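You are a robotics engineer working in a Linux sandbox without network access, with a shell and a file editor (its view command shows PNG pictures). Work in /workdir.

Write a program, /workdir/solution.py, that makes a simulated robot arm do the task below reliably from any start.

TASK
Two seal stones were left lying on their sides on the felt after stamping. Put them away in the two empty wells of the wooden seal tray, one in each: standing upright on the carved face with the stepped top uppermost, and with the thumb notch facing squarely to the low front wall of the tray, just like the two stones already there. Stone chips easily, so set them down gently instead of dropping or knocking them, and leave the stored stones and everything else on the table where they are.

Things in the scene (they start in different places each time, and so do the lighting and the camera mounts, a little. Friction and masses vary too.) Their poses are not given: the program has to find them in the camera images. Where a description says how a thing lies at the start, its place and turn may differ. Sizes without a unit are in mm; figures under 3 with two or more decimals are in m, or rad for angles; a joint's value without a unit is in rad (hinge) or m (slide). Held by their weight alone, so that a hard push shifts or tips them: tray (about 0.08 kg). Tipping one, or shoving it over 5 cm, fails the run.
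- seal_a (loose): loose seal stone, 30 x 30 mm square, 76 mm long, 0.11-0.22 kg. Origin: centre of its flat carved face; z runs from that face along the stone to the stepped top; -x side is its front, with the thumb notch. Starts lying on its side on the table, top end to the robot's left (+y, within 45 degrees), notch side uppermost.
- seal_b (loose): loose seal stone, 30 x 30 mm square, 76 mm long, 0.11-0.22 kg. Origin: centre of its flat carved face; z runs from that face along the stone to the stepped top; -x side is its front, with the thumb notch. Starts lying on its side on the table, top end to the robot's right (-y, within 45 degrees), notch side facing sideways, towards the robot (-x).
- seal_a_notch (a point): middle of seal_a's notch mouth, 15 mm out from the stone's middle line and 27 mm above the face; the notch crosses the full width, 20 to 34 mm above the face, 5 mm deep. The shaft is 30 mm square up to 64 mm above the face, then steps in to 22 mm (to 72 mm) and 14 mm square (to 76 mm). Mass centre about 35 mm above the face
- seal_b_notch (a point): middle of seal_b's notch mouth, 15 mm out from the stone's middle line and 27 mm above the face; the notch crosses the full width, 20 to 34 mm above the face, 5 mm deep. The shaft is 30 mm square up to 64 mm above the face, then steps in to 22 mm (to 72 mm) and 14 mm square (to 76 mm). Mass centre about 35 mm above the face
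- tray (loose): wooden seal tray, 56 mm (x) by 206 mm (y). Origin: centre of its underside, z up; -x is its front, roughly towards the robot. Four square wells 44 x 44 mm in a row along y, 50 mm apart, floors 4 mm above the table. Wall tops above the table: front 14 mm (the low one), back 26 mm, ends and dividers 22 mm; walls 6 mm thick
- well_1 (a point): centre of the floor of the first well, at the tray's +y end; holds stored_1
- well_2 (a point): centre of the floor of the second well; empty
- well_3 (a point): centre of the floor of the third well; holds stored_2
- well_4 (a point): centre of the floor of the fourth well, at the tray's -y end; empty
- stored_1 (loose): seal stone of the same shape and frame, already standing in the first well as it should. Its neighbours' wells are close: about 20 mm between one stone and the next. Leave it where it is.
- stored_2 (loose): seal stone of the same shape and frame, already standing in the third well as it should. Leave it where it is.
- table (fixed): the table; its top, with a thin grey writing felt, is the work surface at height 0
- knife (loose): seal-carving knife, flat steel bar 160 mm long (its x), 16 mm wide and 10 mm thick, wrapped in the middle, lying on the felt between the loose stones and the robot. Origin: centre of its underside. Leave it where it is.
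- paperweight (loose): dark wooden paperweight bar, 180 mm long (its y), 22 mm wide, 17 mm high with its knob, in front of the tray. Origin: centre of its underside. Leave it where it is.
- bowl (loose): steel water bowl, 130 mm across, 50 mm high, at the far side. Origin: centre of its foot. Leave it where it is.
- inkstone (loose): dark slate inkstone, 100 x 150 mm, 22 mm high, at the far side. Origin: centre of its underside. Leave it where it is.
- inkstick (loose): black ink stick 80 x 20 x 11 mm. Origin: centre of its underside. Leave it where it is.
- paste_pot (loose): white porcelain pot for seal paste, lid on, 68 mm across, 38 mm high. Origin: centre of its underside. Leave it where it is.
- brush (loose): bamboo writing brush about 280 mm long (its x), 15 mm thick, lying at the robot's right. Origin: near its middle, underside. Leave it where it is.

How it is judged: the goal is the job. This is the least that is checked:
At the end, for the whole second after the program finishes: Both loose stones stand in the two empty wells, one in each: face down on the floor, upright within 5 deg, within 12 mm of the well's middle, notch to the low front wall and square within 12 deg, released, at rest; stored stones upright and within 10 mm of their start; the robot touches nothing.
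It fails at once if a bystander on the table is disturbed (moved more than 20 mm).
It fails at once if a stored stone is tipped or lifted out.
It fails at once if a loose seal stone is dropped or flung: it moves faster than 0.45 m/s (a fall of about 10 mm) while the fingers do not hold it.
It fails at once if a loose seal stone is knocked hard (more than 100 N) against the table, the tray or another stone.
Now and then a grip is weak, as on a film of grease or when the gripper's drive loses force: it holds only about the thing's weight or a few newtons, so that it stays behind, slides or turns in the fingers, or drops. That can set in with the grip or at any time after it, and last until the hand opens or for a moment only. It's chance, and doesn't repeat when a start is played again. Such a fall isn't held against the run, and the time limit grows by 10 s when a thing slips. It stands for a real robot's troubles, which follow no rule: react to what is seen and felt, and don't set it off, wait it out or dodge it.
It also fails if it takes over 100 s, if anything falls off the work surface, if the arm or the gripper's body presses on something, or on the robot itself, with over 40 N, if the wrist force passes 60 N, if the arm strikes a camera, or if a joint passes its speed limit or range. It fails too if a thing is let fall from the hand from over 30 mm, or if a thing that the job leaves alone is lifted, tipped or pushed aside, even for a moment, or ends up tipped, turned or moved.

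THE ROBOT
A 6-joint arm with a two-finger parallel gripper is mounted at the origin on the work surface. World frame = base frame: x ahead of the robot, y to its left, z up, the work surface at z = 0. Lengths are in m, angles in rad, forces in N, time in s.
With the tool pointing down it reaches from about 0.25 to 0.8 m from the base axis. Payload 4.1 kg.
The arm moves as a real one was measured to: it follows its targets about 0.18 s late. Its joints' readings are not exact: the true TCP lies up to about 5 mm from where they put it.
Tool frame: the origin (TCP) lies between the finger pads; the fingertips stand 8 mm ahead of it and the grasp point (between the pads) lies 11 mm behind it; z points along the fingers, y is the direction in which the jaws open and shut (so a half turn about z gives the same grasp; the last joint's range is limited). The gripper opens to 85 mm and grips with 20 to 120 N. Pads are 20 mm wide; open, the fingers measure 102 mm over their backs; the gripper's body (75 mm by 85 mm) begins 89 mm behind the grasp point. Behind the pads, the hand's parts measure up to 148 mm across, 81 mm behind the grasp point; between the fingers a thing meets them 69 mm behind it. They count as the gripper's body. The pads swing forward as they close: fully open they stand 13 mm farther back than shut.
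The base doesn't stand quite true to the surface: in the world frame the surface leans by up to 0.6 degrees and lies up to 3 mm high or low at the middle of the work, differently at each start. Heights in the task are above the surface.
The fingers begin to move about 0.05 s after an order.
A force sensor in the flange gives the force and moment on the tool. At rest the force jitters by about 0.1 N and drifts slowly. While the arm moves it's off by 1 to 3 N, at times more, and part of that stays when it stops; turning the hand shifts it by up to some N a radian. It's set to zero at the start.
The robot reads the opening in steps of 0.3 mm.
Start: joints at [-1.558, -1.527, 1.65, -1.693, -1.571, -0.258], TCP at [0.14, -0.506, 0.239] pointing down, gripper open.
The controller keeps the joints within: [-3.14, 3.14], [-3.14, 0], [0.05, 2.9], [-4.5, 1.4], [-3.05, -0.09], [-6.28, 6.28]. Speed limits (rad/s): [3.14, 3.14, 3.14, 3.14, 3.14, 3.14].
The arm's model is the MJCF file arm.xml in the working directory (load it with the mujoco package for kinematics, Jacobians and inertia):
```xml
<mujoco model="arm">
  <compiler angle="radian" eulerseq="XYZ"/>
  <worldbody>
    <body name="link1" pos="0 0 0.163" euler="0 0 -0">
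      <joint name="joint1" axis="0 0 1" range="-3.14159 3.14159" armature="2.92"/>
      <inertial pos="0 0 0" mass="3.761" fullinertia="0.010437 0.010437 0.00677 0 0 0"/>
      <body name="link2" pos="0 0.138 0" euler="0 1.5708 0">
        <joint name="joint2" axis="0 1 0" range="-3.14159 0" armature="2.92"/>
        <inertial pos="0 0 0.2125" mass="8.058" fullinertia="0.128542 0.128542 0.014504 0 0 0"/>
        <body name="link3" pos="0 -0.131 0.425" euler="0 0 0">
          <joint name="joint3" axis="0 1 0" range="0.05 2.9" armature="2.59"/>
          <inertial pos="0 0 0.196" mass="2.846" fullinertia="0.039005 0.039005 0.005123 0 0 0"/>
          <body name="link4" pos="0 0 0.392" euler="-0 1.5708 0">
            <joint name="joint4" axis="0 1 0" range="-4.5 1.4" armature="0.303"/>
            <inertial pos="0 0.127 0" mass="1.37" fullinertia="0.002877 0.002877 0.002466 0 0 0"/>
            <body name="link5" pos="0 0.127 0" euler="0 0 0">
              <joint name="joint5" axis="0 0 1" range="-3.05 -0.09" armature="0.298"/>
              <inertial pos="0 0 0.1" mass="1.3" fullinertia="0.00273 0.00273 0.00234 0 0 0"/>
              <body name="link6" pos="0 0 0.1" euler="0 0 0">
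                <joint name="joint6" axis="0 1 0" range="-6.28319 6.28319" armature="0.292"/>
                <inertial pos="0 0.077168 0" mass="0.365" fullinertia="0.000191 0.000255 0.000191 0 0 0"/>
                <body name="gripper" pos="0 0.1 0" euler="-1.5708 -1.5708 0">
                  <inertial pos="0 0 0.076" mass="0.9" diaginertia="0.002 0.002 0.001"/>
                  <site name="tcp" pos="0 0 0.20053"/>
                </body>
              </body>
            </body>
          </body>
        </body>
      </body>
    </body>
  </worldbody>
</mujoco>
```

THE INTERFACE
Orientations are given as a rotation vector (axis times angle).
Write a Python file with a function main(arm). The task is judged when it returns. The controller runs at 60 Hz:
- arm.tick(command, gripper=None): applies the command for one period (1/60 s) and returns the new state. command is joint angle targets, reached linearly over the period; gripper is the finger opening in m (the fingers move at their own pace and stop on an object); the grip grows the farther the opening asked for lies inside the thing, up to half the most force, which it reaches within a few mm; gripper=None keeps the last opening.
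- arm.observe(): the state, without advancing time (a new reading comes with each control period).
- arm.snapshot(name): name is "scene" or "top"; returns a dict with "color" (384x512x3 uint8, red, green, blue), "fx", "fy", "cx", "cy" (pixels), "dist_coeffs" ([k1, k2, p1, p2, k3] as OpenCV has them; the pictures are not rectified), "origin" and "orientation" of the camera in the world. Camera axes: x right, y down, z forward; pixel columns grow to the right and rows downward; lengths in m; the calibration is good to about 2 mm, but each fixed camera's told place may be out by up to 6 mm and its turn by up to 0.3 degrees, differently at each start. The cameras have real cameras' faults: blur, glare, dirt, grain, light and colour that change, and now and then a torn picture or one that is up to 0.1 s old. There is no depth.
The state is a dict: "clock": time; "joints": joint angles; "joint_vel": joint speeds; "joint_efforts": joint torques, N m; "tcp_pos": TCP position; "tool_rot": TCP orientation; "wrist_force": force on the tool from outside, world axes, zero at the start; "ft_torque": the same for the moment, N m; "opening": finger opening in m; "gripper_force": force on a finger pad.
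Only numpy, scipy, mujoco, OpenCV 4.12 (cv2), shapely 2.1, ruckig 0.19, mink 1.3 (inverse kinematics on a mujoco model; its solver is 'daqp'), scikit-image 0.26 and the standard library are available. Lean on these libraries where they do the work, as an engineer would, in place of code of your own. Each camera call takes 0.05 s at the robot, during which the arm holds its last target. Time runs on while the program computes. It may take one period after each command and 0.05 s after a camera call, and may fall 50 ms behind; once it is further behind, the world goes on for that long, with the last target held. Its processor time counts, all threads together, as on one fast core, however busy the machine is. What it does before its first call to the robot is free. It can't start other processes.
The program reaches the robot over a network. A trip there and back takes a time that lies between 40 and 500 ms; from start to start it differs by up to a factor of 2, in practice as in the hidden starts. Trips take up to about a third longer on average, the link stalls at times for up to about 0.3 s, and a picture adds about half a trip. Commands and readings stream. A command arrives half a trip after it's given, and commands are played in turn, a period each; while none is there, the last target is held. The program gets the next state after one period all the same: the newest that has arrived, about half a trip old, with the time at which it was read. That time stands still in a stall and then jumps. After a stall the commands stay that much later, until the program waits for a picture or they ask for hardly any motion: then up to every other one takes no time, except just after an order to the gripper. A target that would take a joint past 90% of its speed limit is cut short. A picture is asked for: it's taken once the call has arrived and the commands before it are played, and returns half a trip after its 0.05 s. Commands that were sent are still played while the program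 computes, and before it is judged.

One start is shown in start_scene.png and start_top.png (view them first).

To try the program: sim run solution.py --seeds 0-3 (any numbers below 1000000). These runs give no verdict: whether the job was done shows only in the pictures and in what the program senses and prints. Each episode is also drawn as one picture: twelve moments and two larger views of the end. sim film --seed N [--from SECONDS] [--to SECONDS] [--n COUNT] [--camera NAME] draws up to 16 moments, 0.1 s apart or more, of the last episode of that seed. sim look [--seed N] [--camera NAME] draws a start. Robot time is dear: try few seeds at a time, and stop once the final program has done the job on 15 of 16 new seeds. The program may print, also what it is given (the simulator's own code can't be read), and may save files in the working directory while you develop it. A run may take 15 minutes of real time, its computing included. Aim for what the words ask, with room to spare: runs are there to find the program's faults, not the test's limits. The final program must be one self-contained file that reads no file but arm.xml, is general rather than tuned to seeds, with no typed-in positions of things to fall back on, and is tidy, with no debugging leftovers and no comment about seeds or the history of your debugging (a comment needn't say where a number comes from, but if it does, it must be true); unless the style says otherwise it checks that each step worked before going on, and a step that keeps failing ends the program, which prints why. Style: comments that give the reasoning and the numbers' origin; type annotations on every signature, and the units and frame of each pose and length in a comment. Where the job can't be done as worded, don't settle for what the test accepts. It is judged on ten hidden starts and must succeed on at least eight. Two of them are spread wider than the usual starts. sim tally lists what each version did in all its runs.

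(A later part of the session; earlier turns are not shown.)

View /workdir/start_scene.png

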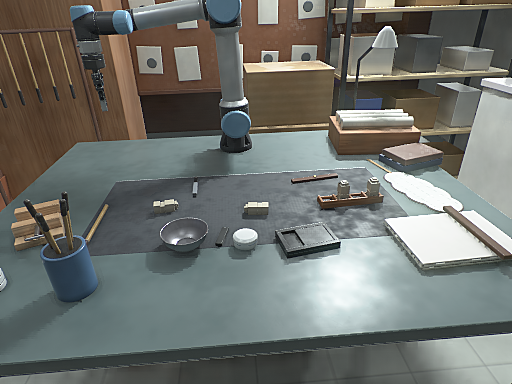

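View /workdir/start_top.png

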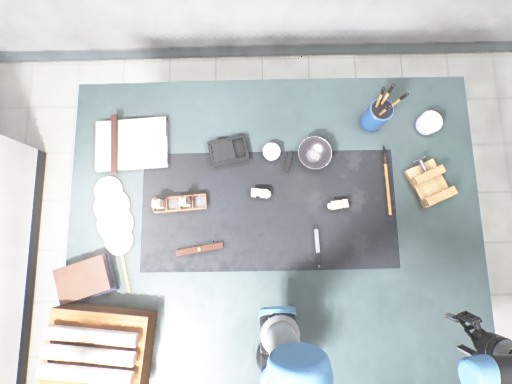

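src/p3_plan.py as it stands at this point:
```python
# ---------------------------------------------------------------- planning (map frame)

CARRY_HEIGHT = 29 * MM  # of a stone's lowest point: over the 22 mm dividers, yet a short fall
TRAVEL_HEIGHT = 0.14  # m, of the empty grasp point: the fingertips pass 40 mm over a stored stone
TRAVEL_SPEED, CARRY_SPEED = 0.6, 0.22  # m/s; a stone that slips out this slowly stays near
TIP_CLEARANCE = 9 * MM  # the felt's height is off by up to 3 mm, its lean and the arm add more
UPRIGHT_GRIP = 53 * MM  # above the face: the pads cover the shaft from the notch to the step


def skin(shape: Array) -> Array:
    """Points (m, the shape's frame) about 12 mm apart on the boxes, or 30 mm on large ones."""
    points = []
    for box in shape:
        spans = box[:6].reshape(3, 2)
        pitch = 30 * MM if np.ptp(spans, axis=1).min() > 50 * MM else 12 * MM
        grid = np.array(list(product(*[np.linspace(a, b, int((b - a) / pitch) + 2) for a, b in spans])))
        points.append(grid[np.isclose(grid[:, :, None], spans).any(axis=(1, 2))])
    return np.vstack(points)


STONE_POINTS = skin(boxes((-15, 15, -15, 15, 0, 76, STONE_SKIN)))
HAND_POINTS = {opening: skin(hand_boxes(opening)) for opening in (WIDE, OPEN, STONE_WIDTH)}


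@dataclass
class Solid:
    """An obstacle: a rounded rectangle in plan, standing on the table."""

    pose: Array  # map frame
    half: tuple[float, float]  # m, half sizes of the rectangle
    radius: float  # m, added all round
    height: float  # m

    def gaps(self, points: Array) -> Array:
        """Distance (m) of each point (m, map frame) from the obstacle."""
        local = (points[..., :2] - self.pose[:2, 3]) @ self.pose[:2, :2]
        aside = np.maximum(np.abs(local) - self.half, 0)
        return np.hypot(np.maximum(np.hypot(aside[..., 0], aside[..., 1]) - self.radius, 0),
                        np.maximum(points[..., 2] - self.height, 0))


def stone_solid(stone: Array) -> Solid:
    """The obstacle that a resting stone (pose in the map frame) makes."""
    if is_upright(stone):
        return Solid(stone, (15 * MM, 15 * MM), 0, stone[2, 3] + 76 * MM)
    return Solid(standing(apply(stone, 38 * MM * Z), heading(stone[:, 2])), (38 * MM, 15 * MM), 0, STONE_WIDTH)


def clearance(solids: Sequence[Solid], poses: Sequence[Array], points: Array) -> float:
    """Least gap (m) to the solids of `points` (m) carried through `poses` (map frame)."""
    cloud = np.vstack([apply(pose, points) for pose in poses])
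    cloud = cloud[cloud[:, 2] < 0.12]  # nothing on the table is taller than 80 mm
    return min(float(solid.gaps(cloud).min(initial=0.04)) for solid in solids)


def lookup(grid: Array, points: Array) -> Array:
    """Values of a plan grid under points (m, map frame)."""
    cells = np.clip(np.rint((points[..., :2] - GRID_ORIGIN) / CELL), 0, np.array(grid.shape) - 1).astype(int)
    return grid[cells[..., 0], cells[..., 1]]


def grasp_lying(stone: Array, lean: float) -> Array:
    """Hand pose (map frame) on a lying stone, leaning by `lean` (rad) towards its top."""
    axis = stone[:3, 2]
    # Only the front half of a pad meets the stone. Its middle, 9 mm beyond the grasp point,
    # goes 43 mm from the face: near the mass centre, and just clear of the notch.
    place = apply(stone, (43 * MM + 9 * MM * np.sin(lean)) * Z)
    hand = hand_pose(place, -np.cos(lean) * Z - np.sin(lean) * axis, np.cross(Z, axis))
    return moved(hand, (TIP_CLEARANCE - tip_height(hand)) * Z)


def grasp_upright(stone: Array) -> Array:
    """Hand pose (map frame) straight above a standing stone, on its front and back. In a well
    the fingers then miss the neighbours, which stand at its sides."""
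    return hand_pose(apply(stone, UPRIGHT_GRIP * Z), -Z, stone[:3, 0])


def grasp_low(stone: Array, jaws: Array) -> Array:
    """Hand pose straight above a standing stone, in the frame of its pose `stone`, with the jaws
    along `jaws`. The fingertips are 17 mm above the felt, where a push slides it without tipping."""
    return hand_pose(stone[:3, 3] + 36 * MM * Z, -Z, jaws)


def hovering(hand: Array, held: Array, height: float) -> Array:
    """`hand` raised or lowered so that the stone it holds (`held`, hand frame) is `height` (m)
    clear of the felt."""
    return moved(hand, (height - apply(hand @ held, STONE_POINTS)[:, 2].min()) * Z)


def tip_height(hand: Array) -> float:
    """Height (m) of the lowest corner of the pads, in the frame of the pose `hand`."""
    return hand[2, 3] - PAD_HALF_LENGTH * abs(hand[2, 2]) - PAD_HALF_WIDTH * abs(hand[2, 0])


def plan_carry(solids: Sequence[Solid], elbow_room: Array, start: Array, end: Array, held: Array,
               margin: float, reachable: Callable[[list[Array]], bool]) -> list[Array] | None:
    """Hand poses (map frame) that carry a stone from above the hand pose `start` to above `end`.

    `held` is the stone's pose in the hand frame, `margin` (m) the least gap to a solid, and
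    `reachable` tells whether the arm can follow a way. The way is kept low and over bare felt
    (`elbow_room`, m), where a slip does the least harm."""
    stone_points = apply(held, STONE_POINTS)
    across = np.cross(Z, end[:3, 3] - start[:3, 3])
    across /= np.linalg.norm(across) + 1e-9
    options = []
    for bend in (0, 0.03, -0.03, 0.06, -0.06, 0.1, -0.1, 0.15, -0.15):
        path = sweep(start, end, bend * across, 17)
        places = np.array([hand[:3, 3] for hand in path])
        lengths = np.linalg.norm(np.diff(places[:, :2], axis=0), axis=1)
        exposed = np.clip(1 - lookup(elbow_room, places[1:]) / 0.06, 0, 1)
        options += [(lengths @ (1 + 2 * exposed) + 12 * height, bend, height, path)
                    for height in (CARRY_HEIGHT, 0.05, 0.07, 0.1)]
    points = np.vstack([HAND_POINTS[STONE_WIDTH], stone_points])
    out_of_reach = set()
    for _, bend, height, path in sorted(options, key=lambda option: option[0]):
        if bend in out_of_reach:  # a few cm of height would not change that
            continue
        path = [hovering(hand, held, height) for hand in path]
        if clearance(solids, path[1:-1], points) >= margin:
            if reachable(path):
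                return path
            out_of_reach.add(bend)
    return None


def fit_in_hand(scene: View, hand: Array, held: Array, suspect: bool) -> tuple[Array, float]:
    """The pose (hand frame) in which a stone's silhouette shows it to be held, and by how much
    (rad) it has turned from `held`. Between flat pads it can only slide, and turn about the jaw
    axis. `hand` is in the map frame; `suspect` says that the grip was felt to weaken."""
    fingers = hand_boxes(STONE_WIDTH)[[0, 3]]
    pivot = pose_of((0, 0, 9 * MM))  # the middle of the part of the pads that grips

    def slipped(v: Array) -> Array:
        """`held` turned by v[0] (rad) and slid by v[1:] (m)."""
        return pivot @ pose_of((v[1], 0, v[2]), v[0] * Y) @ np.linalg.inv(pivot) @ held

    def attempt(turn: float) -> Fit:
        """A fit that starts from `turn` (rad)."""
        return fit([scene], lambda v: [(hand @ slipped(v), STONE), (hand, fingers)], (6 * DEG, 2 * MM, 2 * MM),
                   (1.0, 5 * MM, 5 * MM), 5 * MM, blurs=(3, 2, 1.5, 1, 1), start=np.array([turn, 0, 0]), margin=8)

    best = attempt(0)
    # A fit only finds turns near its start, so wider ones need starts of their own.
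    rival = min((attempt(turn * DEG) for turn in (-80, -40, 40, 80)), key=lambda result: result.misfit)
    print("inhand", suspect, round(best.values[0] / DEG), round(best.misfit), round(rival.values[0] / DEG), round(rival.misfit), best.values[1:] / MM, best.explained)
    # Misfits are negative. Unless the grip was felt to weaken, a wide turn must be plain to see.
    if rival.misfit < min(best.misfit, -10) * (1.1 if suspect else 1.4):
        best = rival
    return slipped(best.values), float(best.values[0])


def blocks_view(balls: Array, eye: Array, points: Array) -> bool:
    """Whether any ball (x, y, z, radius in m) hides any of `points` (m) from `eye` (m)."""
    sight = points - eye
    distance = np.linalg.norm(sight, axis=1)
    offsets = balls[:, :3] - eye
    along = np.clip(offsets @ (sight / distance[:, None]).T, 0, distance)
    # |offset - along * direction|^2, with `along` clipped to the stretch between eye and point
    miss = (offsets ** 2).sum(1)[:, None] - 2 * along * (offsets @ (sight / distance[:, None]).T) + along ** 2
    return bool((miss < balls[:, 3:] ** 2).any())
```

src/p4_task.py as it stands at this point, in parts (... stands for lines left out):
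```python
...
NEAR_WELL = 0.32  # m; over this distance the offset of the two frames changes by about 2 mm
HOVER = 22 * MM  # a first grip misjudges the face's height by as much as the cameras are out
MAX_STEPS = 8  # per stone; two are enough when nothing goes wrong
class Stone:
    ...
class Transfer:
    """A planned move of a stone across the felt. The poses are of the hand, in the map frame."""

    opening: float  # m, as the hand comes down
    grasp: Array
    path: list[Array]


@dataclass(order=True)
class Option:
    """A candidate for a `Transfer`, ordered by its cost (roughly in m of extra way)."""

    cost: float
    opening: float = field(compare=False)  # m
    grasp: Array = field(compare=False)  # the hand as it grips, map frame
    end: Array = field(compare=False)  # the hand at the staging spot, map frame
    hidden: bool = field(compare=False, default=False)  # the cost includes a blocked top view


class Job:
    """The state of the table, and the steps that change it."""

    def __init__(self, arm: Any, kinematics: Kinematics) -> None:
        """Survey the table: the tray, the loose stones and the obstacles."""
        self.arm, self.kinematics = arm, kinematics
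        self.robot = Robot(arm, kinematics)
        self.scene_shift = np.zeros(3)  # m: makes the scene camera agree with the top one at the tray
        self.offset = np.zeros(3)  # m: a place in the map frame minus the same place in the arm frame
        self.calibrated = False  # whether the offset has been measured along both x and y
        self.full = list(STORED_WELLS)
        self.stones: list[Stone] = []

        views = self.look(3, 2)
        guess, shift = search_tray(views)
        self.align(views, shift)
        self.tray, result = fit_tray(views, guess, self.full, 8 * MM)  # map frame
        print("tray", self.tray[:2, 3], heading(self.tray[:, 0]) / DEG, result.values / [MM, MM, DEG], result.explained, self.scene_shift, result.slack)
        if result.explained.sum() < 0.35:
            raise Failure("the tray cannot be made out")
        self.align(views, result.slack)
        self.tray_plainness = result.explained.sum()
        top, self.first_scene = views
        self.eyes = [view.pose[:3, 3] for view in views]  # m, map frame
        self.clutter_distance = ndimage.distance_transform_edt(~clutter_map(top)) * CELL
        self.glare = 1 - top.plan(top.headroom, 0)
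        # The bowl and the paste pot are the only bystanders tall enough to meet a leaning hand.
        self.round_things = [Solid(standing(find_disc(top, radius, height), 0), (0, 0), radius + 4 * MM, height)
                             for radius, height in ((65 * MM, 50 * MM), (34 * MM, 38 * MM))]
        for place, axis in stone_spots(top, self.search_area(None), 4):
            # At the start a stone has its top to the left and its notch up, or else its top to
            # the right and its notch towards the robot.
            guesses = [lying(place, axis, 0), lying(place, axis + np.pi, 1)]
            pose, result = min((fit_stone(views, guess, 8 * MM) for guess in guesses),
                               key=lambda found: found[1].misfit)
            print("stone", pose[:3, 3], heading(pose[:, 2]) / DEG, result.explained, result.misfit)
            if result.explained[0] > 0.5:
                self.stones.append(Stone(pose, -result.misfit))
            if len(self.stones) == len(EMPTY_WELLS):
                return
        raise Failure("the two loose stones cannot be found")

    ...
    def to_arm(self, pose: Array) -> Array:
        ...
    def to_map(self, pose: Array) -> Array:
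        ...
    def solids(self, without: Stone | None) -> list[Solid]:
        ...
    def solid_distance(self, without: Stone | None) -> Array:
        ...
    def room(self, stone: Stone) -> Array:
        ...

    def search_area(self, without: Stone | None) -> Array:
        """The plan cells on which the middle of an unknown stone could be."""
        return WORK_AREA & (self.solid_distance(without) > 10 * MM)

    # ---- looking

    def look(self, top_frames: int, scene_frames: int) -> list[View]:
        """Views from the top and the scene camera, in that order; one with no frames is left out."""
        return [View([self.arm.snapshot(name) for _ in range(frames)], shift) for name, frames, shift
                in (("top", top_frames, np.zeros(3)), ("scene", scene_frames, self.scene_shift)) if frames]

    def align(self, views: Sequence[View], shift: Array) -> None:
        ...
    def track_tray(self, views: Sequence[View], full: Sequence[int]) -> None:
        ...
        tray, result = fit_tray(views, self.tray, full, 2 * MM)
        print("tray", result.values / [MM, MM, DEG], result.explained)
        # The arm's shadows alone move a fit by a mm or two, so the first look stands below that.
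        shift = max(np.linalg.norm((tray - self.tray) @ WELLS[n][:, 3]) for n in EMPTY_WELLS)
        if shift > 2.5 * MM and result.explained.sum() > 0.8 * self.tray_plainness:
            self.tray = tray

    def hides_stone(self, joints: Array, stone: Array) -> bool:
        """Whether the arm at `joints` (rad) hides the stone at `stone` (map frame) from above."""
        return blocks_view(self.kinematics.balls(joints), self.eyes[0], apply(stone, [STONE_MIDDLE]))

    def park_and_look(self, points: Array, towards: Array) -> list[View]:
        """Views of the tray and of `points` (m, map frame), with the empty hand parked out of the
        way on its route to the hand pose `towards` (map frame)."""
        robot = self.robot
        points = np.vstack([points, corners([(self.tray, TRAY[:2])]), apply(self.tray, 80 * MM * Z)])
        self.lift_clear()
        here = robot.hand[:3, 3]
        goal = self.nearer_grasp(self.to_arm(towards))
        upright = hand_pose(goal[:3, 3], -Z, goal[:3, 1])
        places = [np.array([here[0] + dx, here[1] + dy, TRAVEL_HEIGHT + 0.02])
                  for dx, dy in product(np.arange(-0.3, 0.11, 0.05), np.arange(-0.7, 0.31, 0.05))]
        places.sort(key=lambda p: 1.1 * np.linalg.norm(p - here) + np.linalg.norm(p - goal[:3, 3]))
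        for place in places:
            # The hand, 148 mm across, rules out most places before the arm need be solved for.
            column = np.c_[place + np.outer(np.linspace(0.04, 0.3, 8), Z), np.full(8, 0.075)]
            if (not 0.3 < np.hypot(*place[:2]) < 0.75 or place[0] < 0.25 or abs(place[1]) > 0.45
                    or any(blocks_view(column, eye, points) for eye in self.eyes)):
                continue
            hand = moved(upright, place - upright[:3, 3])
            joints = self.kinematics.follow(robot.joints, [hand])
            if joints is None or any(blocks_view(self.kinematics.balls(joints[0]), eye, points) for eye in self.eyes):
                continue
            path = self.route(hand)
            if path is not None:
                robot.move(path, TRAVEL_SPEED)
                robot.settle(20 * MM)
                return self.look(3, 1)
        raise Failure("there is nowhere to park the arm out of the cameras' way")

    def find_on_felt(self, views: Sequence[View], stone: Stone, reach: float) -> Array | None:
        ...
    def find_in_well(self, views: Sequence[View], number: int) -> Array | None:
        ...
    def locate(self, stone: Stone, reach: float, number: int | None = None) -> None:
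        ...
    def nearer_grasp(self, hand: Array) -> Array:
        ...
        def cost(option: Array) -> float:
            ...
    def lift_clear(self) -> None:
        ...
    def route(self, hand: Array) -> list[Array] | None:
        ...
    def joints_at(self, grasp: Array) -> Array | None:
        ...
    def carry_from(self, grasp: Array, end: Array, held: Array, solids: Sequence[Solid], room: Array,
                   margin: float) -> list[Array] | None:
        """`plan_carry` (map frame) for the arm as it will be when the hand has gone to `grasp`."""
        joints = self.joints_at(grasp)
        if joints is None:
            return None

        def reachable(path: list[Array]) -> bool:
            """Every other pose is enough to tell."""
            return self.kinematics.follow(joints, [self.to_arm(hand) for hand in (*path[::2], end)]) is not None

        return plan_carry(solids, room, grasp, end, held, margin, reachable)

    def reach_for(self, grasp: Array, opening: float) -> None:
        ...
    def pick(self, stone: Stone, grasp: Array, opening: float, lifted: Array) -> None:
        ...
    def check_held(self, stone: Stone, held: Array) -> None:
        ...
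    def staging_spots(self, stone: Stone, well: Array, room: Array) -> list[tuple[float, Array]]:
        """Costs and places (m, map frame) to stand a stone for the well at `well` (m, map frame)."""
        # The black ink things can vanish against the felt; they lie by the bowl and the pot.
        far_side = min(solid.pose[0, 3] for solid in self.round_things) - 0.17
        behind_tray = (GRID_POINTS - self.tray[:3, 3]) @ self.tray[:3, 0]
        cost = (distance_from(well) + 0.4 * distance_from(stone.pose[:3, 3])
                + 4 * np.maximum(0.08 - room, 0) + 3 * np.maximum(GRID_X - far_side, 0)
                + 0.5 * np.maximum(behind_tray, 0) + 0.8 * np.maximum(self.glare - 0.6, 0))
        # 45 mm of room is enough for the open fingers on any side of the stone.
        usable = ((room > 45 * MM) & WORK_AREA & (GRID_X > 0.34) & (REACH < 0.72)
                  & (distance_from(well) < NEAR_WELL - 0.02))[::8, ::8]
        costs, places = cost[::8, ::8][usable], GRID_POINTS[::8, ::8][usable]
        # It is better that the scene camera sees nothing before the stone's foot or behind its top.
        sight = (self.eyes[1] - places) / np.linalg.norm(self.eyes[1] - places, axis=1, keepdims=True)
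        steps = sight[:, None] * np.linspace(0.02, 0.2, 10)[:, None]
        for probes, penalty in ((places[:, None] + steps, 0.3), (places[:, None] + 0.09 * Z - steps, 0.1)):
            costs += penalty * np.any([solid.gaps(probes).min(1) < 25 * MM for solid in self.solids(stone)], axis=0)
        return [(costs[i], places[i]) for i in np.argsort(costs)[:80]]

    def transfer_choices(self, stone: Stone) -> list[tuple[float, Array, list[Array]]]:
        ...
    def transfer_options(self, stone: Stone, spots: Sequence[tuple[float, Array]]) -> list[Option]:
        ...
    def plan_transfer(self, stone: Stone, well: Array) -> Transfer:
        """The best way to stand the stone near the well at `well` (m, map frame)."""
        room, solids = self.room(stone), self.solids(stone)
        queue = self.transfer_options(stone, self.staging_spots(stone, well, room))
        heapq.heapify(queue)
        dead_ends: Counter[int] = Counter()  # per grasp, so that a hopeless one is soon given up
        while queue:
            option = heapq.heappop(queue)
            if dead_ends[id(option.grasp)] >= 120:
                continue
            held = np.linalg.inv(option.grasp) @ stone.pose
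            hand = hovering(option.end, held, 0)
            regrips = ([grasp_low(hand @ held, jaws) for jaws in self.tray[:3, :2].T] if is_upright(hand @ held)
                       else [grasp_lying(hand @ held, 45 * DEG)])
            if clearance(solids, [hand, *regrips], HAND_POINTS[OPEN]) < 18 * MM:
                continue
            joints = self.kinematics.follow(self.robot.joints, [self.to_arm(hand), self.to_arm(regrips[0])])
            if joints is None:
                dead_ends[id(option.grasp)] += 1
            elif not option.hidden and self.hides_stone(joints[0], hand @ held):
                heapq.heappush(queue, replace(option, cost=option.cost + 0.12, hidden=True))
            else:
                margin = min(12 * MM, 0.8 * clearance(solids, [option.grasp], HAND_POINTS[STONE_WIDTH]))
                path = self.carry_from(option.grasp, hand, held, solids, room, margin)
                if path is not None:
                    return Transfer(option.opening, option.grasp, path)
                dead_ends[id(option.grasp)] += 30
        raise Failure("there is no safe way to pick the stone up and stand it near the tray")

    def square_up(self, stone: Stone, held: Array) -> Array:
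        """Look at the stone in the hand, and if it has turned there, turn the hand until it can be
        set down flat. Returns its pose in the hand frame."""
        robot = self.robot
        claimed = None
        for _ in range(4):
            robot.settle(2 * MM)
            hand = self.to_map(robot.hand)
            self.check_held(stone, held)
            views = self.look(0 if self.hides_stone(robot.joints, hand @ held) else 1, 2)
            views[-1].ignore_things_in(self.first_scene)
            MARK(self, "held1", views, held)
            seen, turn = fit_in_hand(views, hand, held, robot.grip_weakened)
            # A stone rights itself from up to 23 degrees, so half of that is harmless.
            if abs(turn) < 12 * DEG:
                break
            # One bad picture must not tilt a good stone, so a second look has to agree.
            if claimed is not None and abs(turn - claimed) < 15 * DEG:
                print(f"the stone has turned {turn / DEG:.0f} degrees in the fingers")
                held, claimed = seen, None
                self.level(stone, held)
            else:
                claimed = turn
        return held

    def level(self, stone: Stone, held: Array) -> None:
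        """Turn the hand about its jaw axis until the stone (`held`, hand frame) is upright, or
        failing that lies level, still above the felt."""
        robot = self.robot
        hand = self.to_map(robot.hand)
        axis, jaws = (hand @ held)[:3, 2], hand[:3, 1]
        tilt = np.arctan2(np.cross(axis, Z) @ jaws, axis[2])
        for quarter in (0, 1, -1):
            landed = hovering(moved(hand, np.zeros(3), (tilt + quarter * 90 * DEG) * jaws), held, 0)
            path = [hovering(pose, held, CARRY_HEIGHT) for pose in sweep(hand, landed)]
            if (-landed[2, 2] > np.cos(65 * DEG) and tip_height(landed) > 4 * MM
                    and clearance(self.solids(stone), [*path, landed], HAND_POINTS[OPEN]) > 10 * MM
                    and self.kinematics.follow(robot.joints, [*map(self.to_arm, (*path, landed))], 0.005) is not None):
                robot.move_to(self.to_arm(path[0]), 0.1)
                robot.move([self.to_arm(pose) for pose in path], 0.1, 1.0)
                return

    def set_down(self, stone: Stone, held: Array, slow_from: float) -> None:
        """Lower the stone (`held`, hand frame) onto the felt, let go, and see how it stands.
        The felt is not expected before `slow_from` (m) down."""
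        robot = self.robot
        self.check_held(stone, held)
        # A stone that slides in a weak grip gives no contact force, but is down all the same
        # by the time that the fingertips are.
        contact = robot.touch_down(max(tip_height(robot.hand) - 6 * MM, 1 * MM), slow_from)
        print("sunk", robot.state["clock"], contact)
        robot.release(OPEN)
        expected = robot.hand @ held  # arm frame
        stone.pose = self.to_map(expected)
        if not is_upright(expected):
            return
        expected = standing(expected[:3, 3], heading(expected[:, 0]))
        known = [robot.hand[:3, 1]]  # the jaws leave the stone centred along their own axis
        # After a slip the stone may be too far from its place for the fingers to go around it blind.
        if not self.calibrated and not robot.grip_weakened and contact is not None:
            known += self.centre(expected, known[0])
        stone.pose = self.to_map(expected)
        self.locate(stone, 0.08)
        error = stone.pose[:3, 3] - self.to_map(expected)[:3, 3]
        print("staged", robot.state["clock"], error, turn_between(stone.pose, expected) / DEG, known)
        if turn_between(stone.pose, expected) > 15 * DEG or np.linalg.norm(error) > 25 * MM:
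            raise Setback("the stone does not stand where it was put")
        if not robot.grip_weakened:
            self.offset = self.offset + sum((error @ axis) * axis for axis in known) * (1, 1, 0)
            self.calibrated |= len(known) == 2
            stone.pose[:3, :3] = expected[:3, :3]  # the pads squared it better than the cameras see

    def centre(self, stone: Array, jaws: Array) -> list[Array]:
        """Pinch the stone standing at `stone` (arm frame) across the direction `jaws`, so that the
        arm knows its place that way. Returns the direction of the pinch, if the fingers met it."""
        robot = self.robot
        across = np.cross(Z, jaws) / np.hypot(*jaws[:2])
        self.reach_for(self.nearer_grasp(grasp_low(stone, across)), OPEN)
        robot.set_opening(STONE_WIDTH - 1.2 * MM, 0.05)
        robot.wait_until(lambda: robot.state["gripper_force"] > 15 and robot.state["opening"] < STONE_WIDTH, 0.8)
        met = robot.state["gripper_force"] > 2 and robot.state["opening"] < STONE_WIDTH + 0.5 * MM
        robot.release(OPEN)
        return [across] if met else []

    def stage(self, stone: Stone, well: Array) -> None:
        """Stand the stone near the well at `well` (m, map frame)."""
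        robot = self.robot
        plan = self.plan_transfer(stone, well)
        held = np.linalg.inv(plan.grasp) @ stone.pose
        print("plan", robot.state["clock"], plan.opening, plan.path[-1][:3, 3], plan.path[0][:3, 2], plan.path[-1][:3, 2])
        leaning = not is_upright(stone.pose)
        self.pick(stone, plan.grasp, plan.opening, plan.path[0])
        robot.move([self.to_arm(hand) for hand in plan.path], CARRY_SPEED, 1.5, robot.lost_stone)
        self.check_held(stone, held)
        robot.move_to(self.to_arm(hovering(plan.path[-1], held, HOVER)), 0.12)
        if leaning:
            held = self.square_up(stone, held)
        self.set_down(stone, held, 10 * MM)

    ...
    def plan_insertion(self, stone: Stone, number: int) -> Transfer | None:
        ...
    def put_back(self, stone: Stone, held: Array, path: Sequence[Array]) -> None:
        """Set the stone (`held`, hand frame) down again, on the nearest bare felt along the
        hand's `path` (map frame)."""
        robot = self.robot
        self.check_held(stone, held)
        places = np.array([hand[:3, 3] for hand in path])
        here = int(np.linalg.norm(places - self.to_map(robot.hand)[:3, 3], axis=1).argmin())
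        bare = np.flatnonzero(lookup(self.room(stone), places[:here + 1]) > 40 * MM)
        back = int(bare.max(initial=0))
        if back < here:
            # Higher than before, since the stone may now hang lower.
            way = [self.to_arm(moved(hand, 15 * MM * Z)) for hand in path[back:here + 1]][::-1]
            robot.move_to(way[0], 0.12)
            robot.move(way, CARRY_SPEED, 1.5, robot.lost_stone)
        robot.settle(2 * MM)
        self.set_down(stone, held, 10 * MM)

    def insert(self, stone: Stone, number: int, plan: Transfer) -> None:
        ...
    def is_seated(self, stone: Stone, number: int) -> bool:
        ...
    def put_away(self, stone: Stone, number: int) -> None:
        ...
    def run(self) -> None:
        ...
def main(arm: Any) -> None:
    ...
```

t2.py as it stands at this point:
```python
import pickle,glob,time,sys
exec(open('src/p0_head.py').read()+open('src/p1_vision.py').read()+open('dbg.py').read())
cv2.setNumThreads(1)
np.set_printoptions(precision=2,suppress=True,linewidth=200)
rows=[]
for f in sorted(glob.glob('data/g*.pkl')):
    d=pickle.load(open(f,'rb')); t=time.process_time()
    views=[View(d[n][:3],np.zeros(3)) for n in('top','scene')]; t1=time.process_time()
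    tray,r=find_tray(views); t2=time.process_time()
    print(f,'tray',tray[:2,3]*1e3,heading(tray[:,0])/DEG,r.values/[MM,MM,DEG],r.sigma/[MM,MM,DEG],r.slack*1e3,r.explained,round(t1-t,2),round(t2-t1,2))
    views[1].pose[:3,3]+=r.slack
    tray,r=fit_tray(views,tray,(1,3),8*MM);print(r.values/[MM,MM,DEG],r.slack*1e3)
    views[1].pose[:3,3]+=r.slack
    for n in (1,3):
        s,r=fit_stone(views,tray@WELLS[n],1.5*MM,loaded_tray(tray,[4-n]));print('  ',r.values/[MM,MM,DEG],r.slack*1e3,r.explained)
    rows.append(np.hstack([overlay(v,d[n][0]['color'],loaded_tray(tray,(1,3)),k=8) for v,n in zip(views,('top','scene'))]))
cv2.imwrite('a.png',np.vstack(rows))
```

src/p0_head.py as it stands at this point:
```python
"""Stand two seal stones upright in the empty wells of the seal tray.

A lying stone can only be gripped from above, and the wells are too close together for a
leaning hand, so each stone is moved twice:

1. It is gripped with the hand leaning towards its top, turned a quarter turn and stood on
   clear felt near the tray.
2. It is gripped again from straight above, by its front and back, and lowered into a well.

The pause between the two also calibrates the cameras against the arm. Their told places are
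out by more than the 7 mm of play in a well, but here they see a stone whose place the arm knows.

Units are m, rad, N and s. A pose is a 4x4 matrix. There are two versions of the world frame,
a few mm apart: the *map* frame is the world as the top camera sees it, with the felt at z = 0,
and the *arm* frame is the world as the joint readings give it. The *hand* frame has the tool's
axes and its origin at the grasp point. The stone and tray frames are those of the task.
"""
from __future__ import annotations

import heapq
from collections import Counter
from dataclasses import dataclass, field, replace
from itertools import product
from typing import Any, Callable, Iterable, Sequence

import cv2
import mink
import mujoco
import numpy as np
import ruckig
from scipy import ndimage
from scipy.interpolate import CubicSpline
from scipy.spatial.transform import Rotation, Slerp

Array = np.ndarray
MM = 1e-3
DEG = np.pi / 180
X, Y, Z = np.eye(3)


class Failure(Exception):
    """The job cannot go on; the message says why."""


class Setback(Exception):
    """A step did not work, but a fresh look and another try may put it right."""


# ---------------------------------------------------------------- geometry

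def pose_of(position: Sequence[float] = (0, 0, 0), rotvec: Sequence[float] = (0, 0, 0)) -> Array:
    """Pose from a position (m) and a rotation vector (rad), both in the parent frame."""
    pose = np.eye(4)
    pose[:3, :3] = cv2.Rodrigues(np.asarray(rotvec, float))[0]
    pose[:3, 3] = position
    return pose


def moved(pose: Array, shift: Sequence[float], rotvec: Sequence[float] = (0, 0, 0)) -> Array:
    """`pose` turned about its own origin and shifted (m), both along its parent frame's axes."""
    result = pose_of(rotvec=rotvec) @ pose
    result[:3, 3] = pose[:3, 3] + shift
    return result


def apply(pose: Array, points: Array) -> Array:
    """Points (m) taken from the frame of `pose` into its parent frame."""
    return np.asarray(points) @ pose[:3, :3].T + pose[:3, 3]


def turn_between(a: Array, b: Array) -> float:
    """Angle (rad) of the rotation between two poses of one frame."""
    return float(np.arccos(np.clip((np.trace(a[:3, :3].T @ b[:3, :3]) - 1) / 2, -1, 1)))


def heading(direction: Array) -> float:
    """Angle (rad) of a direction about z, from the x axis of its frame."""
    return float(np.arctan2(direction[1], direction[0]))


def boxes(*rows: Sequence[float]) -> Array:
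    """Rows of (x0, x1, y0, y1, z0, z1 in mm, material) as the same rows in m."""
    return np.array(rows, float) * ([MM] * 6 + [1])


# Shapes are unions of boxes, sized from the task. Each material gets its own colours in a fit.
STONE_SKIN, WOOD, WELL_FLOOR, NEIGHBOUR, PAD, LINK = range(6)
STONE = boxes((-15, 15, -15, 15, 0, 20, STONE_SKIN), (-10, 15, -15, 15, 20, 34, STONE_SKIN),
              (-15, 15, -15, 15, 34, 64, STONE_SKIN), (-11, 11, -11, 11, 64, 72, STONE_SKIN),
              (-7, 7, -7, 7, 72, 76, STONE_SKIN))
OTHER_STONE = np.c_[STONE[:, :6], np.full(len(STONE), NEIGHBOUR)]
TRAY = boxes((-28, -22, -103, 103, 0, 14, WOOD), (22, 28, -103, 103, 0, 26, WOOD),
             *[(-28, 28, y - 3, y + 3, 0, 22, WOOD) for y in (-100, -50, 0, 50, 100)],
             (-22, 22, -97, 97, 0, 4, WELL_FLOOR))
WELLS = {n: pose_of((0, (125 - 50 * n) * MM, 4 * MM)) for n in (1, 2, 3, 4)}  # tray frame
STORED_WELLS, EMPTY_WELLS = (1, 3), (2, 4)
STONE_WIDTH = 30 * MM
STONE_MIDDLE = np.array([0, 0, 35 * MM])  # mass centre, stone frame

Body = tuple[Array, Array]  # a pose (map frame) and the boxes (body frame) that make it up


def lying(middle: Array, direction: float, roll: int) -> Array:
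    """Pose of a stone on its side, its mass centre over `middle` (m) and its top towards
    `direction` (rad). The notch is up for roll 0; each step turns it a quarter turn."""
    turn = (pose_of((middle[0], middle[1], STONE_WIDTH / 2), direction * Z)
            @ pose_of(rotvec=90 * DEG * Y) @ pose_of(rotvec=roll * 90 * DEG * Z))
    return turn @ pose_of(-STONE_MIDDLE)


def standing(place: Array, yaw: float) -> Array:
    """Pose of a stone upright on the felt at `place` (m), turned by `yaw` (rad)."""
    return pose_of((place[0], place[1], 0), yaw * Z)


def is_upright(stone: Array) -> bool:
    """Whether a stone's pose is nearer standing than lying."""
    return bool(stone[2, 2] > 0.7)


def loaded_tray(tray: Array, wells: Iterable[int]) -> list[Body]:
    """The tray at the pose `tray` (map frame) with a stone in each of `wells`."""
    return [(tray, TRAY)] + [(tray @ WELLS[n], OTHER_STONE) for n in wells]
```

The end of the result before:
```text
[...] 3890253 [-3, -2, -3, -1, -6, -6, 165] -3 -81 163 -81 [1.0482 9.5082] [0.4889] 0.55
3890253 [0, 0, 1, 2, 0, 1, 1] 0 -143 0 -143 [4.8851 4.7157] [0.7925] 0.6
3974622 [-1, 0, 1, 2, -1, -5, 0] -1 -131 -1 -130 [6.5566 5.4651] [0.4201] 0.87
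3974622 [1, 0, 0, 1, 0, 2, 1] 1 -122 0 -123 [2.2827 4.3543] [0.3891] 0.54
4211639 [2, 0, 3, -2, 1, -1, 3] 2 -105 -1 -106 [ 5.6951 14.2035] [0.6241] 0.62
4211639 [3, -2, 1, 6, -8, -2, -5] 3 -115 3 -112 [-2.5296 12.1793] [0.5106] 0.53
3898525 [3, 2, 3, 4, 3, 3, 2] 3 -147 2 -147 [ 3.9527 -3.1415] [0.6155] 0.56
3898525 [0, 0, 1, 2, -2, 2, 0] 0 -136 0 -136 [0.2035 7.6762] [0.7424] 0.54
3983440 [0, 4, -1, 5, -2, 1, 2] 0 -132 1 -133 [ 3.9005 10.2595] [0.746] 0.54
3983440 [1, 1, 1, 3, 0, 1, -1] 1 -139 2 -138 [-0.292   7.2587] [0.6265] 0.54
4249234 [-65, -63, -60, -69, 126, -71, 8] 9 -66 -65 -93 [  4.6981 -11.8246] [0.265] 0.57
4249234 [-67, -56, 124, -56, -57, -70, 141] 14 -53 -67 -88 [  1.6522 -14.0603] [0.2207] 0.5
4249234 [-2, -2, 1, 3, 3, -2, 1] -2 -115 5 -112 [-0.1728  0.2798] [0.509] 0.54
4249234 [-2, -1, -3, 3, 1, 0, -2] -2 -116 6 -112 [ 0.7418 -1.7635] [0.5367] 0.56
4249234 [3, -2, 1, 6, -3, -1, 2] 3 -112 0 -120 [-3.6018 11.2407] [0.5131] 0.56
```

```bash
cd /workdir; python - <<'E'
exec(open('ed.py').read())
load('src/p3_plan.py')
rep('''    if rival.misfit < min(best.misfit, -10) * (1.1 if suspect else 1.4):''','''    # Beyond 120 degrees a fit has only swapped the stone's two ends.
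    if rival.misfit < min(best.misfit, -10) * (1.1 if suspect else 1.4) and abs(rival.values[0]) < 120 * DEG:''')
save()
load('src/p4_task.py')
between("    def hides_stone","    def park_and_look","")
between("            if joints is None:\n                dead_ends","        raise Failure(\"there is no safe",'''            if joints is None:
                dead_ends[id(option.grasp)] += 1
                continue
            margin = min(12 * MM, 0.8 * clearance(solids, [option.grasp], HAND_POINTS[STONE_WIDTH]))
            path = self.carry_from(option.grasp, hand, held, solids, room, margin)
            if path is not None:
                return Transfer(option.opening, option.grasp, path)
            dead_ends[id(option.grasp)] += 30
''')
rep('''            joints = self.kinematics.follow(self.robot.joints, [self.to_arm(hand), self.to_arm(regrips[0])])
            if joints is None:''','''            if self.kinematics.follow(self.robot.joints, [self.to_arm(hand), self.to_arm(regrips[0])]) is None:''')
rep('''        queue = self.transfer_options(stone, self.staging_spots(stone, well, room))
        heapq.heapify(queue)
''','''        options = self.transfer_options(stone, self.staging_spots(stone, well, room))
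''')
rep('''        while queue:
            option = heapq.heappop(queue)
''','''        for option in sorted(options, key=lambda option: option.cost):
''')
rep("[hand, *regrips], HAND_POINTS[OPEN]) < 18 * MM","[hand, *regrips], HAND_POINTS[WIDE]) < 18 * MM")
between("@dataclass(order=True)","class Job:",'''@dataclass
class Option:
    """A candidate for a `Transfer`. The poses are of the hand, in the map frame."""

    cost: float  # roughly in m of extra way
    opening: float  # m
    grasp: Array
    end: Array  # at the staging spot


''')
rep('''            views = self.look(0 if self.hides_stone(robot.joints, hand @ held) else 1, 2)
            views[-1].ignore_things_in(self.first_scene)
            MARK(self, "held1", views, held)
            seen, turn = fit_in_hand(views, hand, held, robot.grip_weakened)''','''            scene = self.view("scene", 2)
            scene.keep_silhouette(self.first_scene, hand[:3, 3])
            MARK(self, "held1", None, held)
            seen, turn = fit_in_hand(scene, hand, held, robot.grip_weakened)''')
between("    def look(self","    def align",'''    def view(self, name: str, frames: int) -> View:
        """A view from the camera `name`, made of several snapshots."""
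        shift = self.scene_shift if name == "scene" else np.zeros(3)
        return View([self.arm.snapshot(name) for _ in range(frames)], shift)

''')
rep("self.look(3, 2)",'[self.view("top", 3), self.view("scene", 3)]')
rep("self.look(3, 1)",'[self.view("top", 3), self.view("scene", 1)]')
rep('''            path = [hovering(pose, held, CARRY_HEIGHT) for pose in sweep(hand, landed)]
''','''            path = [hovering(pose, held, HOVER) for pose in sweep(hand, landed)]
            # The pictures may be wrong, so the hand only ever goes down by touch.
            path = [moved(pose, max(0.0, hand[2, 3] - pose[2, 3]) * Z) for pose in path]
''')
rep('''        robot.move_to(self.to_arm(hovering(plan.path[-1], held, HOVER)), 0.12)
        if leaning:
            held = self.square_up(stone, held)
        self.set_down(stone, held, 10 * MM)''','''        # A stone that may have slid keeps the height at which it was carried.
        robot.move_to(self.to_arm(hovering(plan.path[-1], held, CARRY_HEIGHT if robot.grip_weakened else HOVER)), 0.12)
        seen = self.square_up(stone, held) if leaning else held
        self.set_down(stone, seen, seen is held)''')
rep('''    def set_down(self, stone: Stone, held: Array, slow_from: float) -> None:
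        """Lower the stone (`held`, hand frame) onto the felt, let go, and see how it stands.
        The felt is not expected before `slow_from` (m) down."""''','''    def set_down(self, stone: Stone, held: Array, trusted: bool) -> None:
        """Lower the stone (`held`, hand frame) onto the felt, let go, and see how it stands.
        If `held` is `trusted`, what is seen also measures the offset of the two frames."""''')
rep('''        contact = robot.touch_down(max(tip_height(robot.hand) - 6 * MM, 1 * MM), slow_from)
''','''        gap = apply(robot.hand @ held, STONE_POINTS)[:, 2].min()
        contact = robot.touch_down(max(tip_height(robot.hand) - 6 * MM, 1 * MM), gap - 10 * MM)
''')
rep('''        # After a slip the stone may be too far from its place for the fingers to go around it blind.
        if not self.calibrated and not robot.grip_weakened and contact is not None:''','''        trusted = trusted and contact is not None
        if trusted and not self.calibrated:''')
rep('''        if turn_between(stone.pose, expected) > 15 * DEG or np.linalg.norm(error) > 25 * MM:
            raise Setback("the stone does not stand where it was put")
        if not robot.grip_weakened:''','''        if turn_between(stone.pose, expected) > 15 * DEG:
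            raise Setback("the stone does not stand as it was put")
        if trusted and np.linalg.norm(error) < 25 * MM:''')
rep("self.set_down(stone, held, 10 * MM)","self.set_down(stone, held, True)")
rep("grasp_low(stone, across)), OPEN)","grasp_low(stone, across)), WIDE)")
rep("robot.set_opening(STONE_WIDTH - 1.2 * MM, 0.05)","robot.set_opening(STONE_WIDTH - 1.2 * MM, 0.06)")
rep("        # 45 mm of room is enough for the open fingers on any side of the stone.","        # The backs of the wide-open fingers are 44 mm from the stone's middle.")
rep("room > 45 * MM","room > 50 * MM")
save()
load('src/p0_head.py')
rep("import heapq\n",""); rep("dataclass, field, replace","dataclass")
save()
E
cat src/p[0-4]*.py src/spy.py > dev.py
(cat dev.py; echo "FAULTS={1:('drop',-25),2:('turn',35,True)}"; cat src/inject2.py) > inj.py; sim run inj.py --seeds 8 | cut -c1-330
(cat dev.py; echo "FAULTS={1:('turn',-20,False),2:('turn',75,True)}"; cat src/inject2.py) > inj.py; sim run inj.py --seeds 12 | cut -c1-330
```

```text
seed 8: ran (13.82 s, 1.47 s of it while the program computed)
  peaks (forces smoothed over 0.04 s; joint_speed as a share of its limit): {'wrist_N': 7.03, 'joint_speed': 0.47}
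  printed:
    tray [0.4875 0.2413] 2.659285190128718 [-0.014  -1.1605 -0.3407] [0.7725 0.3805] [-0.0125  0.      0.    ] [-0.0038  0.0015  0.    ]
    stone [ 0.5649 -0.4069  0.015 ] 62.55043920006346 [0.9279 0.7407] -548.7240573676668
    stone [0.5638 0.0982 0.015 ] -82.31442284403505 [0.9372 0.7843] -510.2269823542863
    plan 0.0 0.07 [0.4193 0.0745 0.0784] [-0.0946  0.7008 -0.7071] [ 0.0328 -0.7063 -0.7071]
    grip 6.3583 0.026628 58.928395051189
    inhand True -3 -114 -3 -110 [-28.4958  -2.3524] [0.599]
    stopped: the hand's path is out of the arm's reach
    weak [] [] 0
    log 4159305
seed 8 drawn, picture: /workdir/pics/film_19_8.png
1 run
seed 12: ran (108.97 s, 6.45 s of it while the program computed)
  peaks (forces smoothed over 0.04 s; joint_speed as a share of its limit): {'wrist_N': 16.54, 'joint_speed': 0.76}
  printed:
    tray [0.5421 0.3591] -11.513734987394013 [-0.4365 -0.8887 -2.5137] [0.6783 0.6414] [-0.0125  0.0075  0.    ] [ 0.0029 -0.0031  0.    ]
    stone [0.5859 0.1396 0.015 ] 63.564334403291674 [0.912  0.8138] -616.1203366315198
    stone [ 0.4454 -0.1869  0.015 ] -99.840530228075 [0.9358 0.8291] -624.5324575841552
    plan 0.0 0.07 [0.4571 0.1458 0.0784] [-0.3148 -0.6332 -0.7071] [ 0.1411  0.6929 -0.7071]
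    grip 6.0083 0.026628 59.452456078726925
    setback at 9 s: the grip weakened as the stone was lifted
    tray [0.0876 0.2015 0.0048] [0.6656 0.6368]
    find [(False, -606, array([0.91, 0.78])), (False, -560, array([0.83, 0.73])), (True, -230, array([0.48, 0.2 ])), (False, -46, array([0.25, 0.11])), (False, -45, array([0.21, 0.1 ])), (True, -33, array([0.16, 0.1 ]))]
    plan 11.9833 0.07 [0.4571 0.1458 0.0784] [-0.2991 -0.6407 -0.7071] [ 0.1411  0.6929 -0.7071]
    grip 16.4667 0.026628 59.41154362633824
    setback at 18 s: the grip weakened as the stone was lifted
    tray [ 0.1511  0.2285 -0.0023] [0.6665 0.6356]
    find [(False, -618, array([0.91, 0.81])), (False, -567, array([0.83, 0.74])), (True, -205, array([0.37, 0.23])), (False, -13, array([ 0.41, -0.07])), (False, -12, array([ 0.38, -0.06])), (True, 11, array([ 0.26, -0.41]))]
    plan 19.95 0.07 [0.4571 0.1458 0.0784] [-0.2842 -0.6475 -0.7071] [ 0.1411  0.6929 -0.7071]
    grip 24.3917 0.026628 59.40421760897152
    setback at 26 s: the grip weakened as the stone was lifted
    tray [0.2222 0.2232 0.0142] [0.666  0.6272]
    find [(False, -615, array([0.91, 0.8 ])), (False, -560, array([0.82, 0.73])), (True, -230, array([0.49, 0.21])), (False, -16, array([ 0.41, -0.02])), (False, -16, array([ 0.38, -0.  ])), (True, 5, array([ 0.25, -0.28]))]
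    plan 27.8667 0.07 [0.4571 0.1458 0.0784] [-0.2747 -0.6516 -0.7071] [ 0.1411  0.6929 -0.7071]
    grip 32.4083 0.026628 59.39772603451274
    inhand False 18 -114 21 -114 [0.8893 5.753 ] [0.5409]
    inhand False 18 -116 20 -116 [0.6826 6.6305] [0.5442]
    the stone has turned 18 degrees in the fingers
    inhand False -3 -106 1 -109 [0.256  6.2225] [0.4877]
    sunk 42.975 0.026227036142157087
    tray [ 0.0254  0.0929 -0.0029] [0.6653 0.6347]
    find [(True, -288, array([0.75, 0.7 ])), (False, -176, array([0.05, 0.62])), (False, -175, array([0.04, 0.65])), (True, -290, array([0.76, 0.7 ]))]
    staged 45.425 [-0.0014  0.0031  0.    ] 1.4708370915041638 [array([ 0.9799, -0.1996,  0.    ])]
    plan 45.425 0.07 [0.46  0.16  0.082] [ 0.  0. -1.] [ 0.  0. -1.]
    grip 49.4083 0.027262 59.20104503631592
    sunk 55.3 0.02169333581272724
    tray [-0.0193  0.2118  0.0652] [0.6665 0.6364]
    find [(True, -298, array([0.75, 0.73])), (False, -199, array([0.07, 0.68])), (False, -200, array([0.07, 0.7 ])), (True, -298, array([0.74, 0.72]))]
    staged 61.8083 [-0.0012  0.0071  0.    ] 1.7581949587418757 [array([-0.9799,  0.1996, -0.    ]), array([-0.1996, -0.9799,  0.    ])]
    grip 65.6167 0.027262 59.391741156578064
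    sunk 72.5167 0.02503264301369204 False
    tray [ 0.1186 -0.3377  0.1187] [0.6798 0.6717]
    well [ 0.5356 -1.5345  2.498 ] -255.6224682509464 -300.78686313948936 69.54658633407382 94.95499527375658 [ 1.5244  1.167  -2.1423]
    plan 74.4333 0.07 [0.4629 0.1742 0.0784] [ 0.1208  0.6967 -0.7071] [-0.1411 -0.6929 -0.7071]
    grip 79.2917 0.026945 59.1929079615511
    inhand True 8 -52 -69 -90 [1.5956 6.8405] [0.2056]
    inhand True 8 -50 -66 -89 [1.4387 4.111 ] [0.2011]
    the stone has turned -66 degrees in the fingers
    inhand True -9 -122 -6 -123 [5.37  0.762] [0.5257]
    sunk 92.7 0.029560530214378607
    tray [ 0.2965 -0.2596  0.252 ] [0.6689 0.6695]
    find [(True, -288, array([0.75, 0.72])), (False, -196, array([0.08, 0.7 ])), (False, -198, array([0.08, 0.7 ])), (True, -287, array([0.72, 0.72]))]
    staged 94.5917 [0.002  0.0095 0.    ] 1.4037438884465532 [array([-0.9799,  0.1996, -0.    ])]
    grip 98.175 0.027262 59.23689431117978
    sunk 104.3417 0.02482909198718619 False
    tray [ 0.7927 -0.9335  0.5154] [0.7017 0.6747]
    well [ 1.3923 -1.6732  2.371 ] -263.47920357748916 -252.25159506057167 66.3102424442503 80.10805875631155 [ 1.8166  1.2281 -0.9492]
    both stones stand in their wells
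    weak [6.4] [24.9] 11
    log 3913709
seed 12 drawn, picture: /workdir/pics/film_20_12.png
1 run
```

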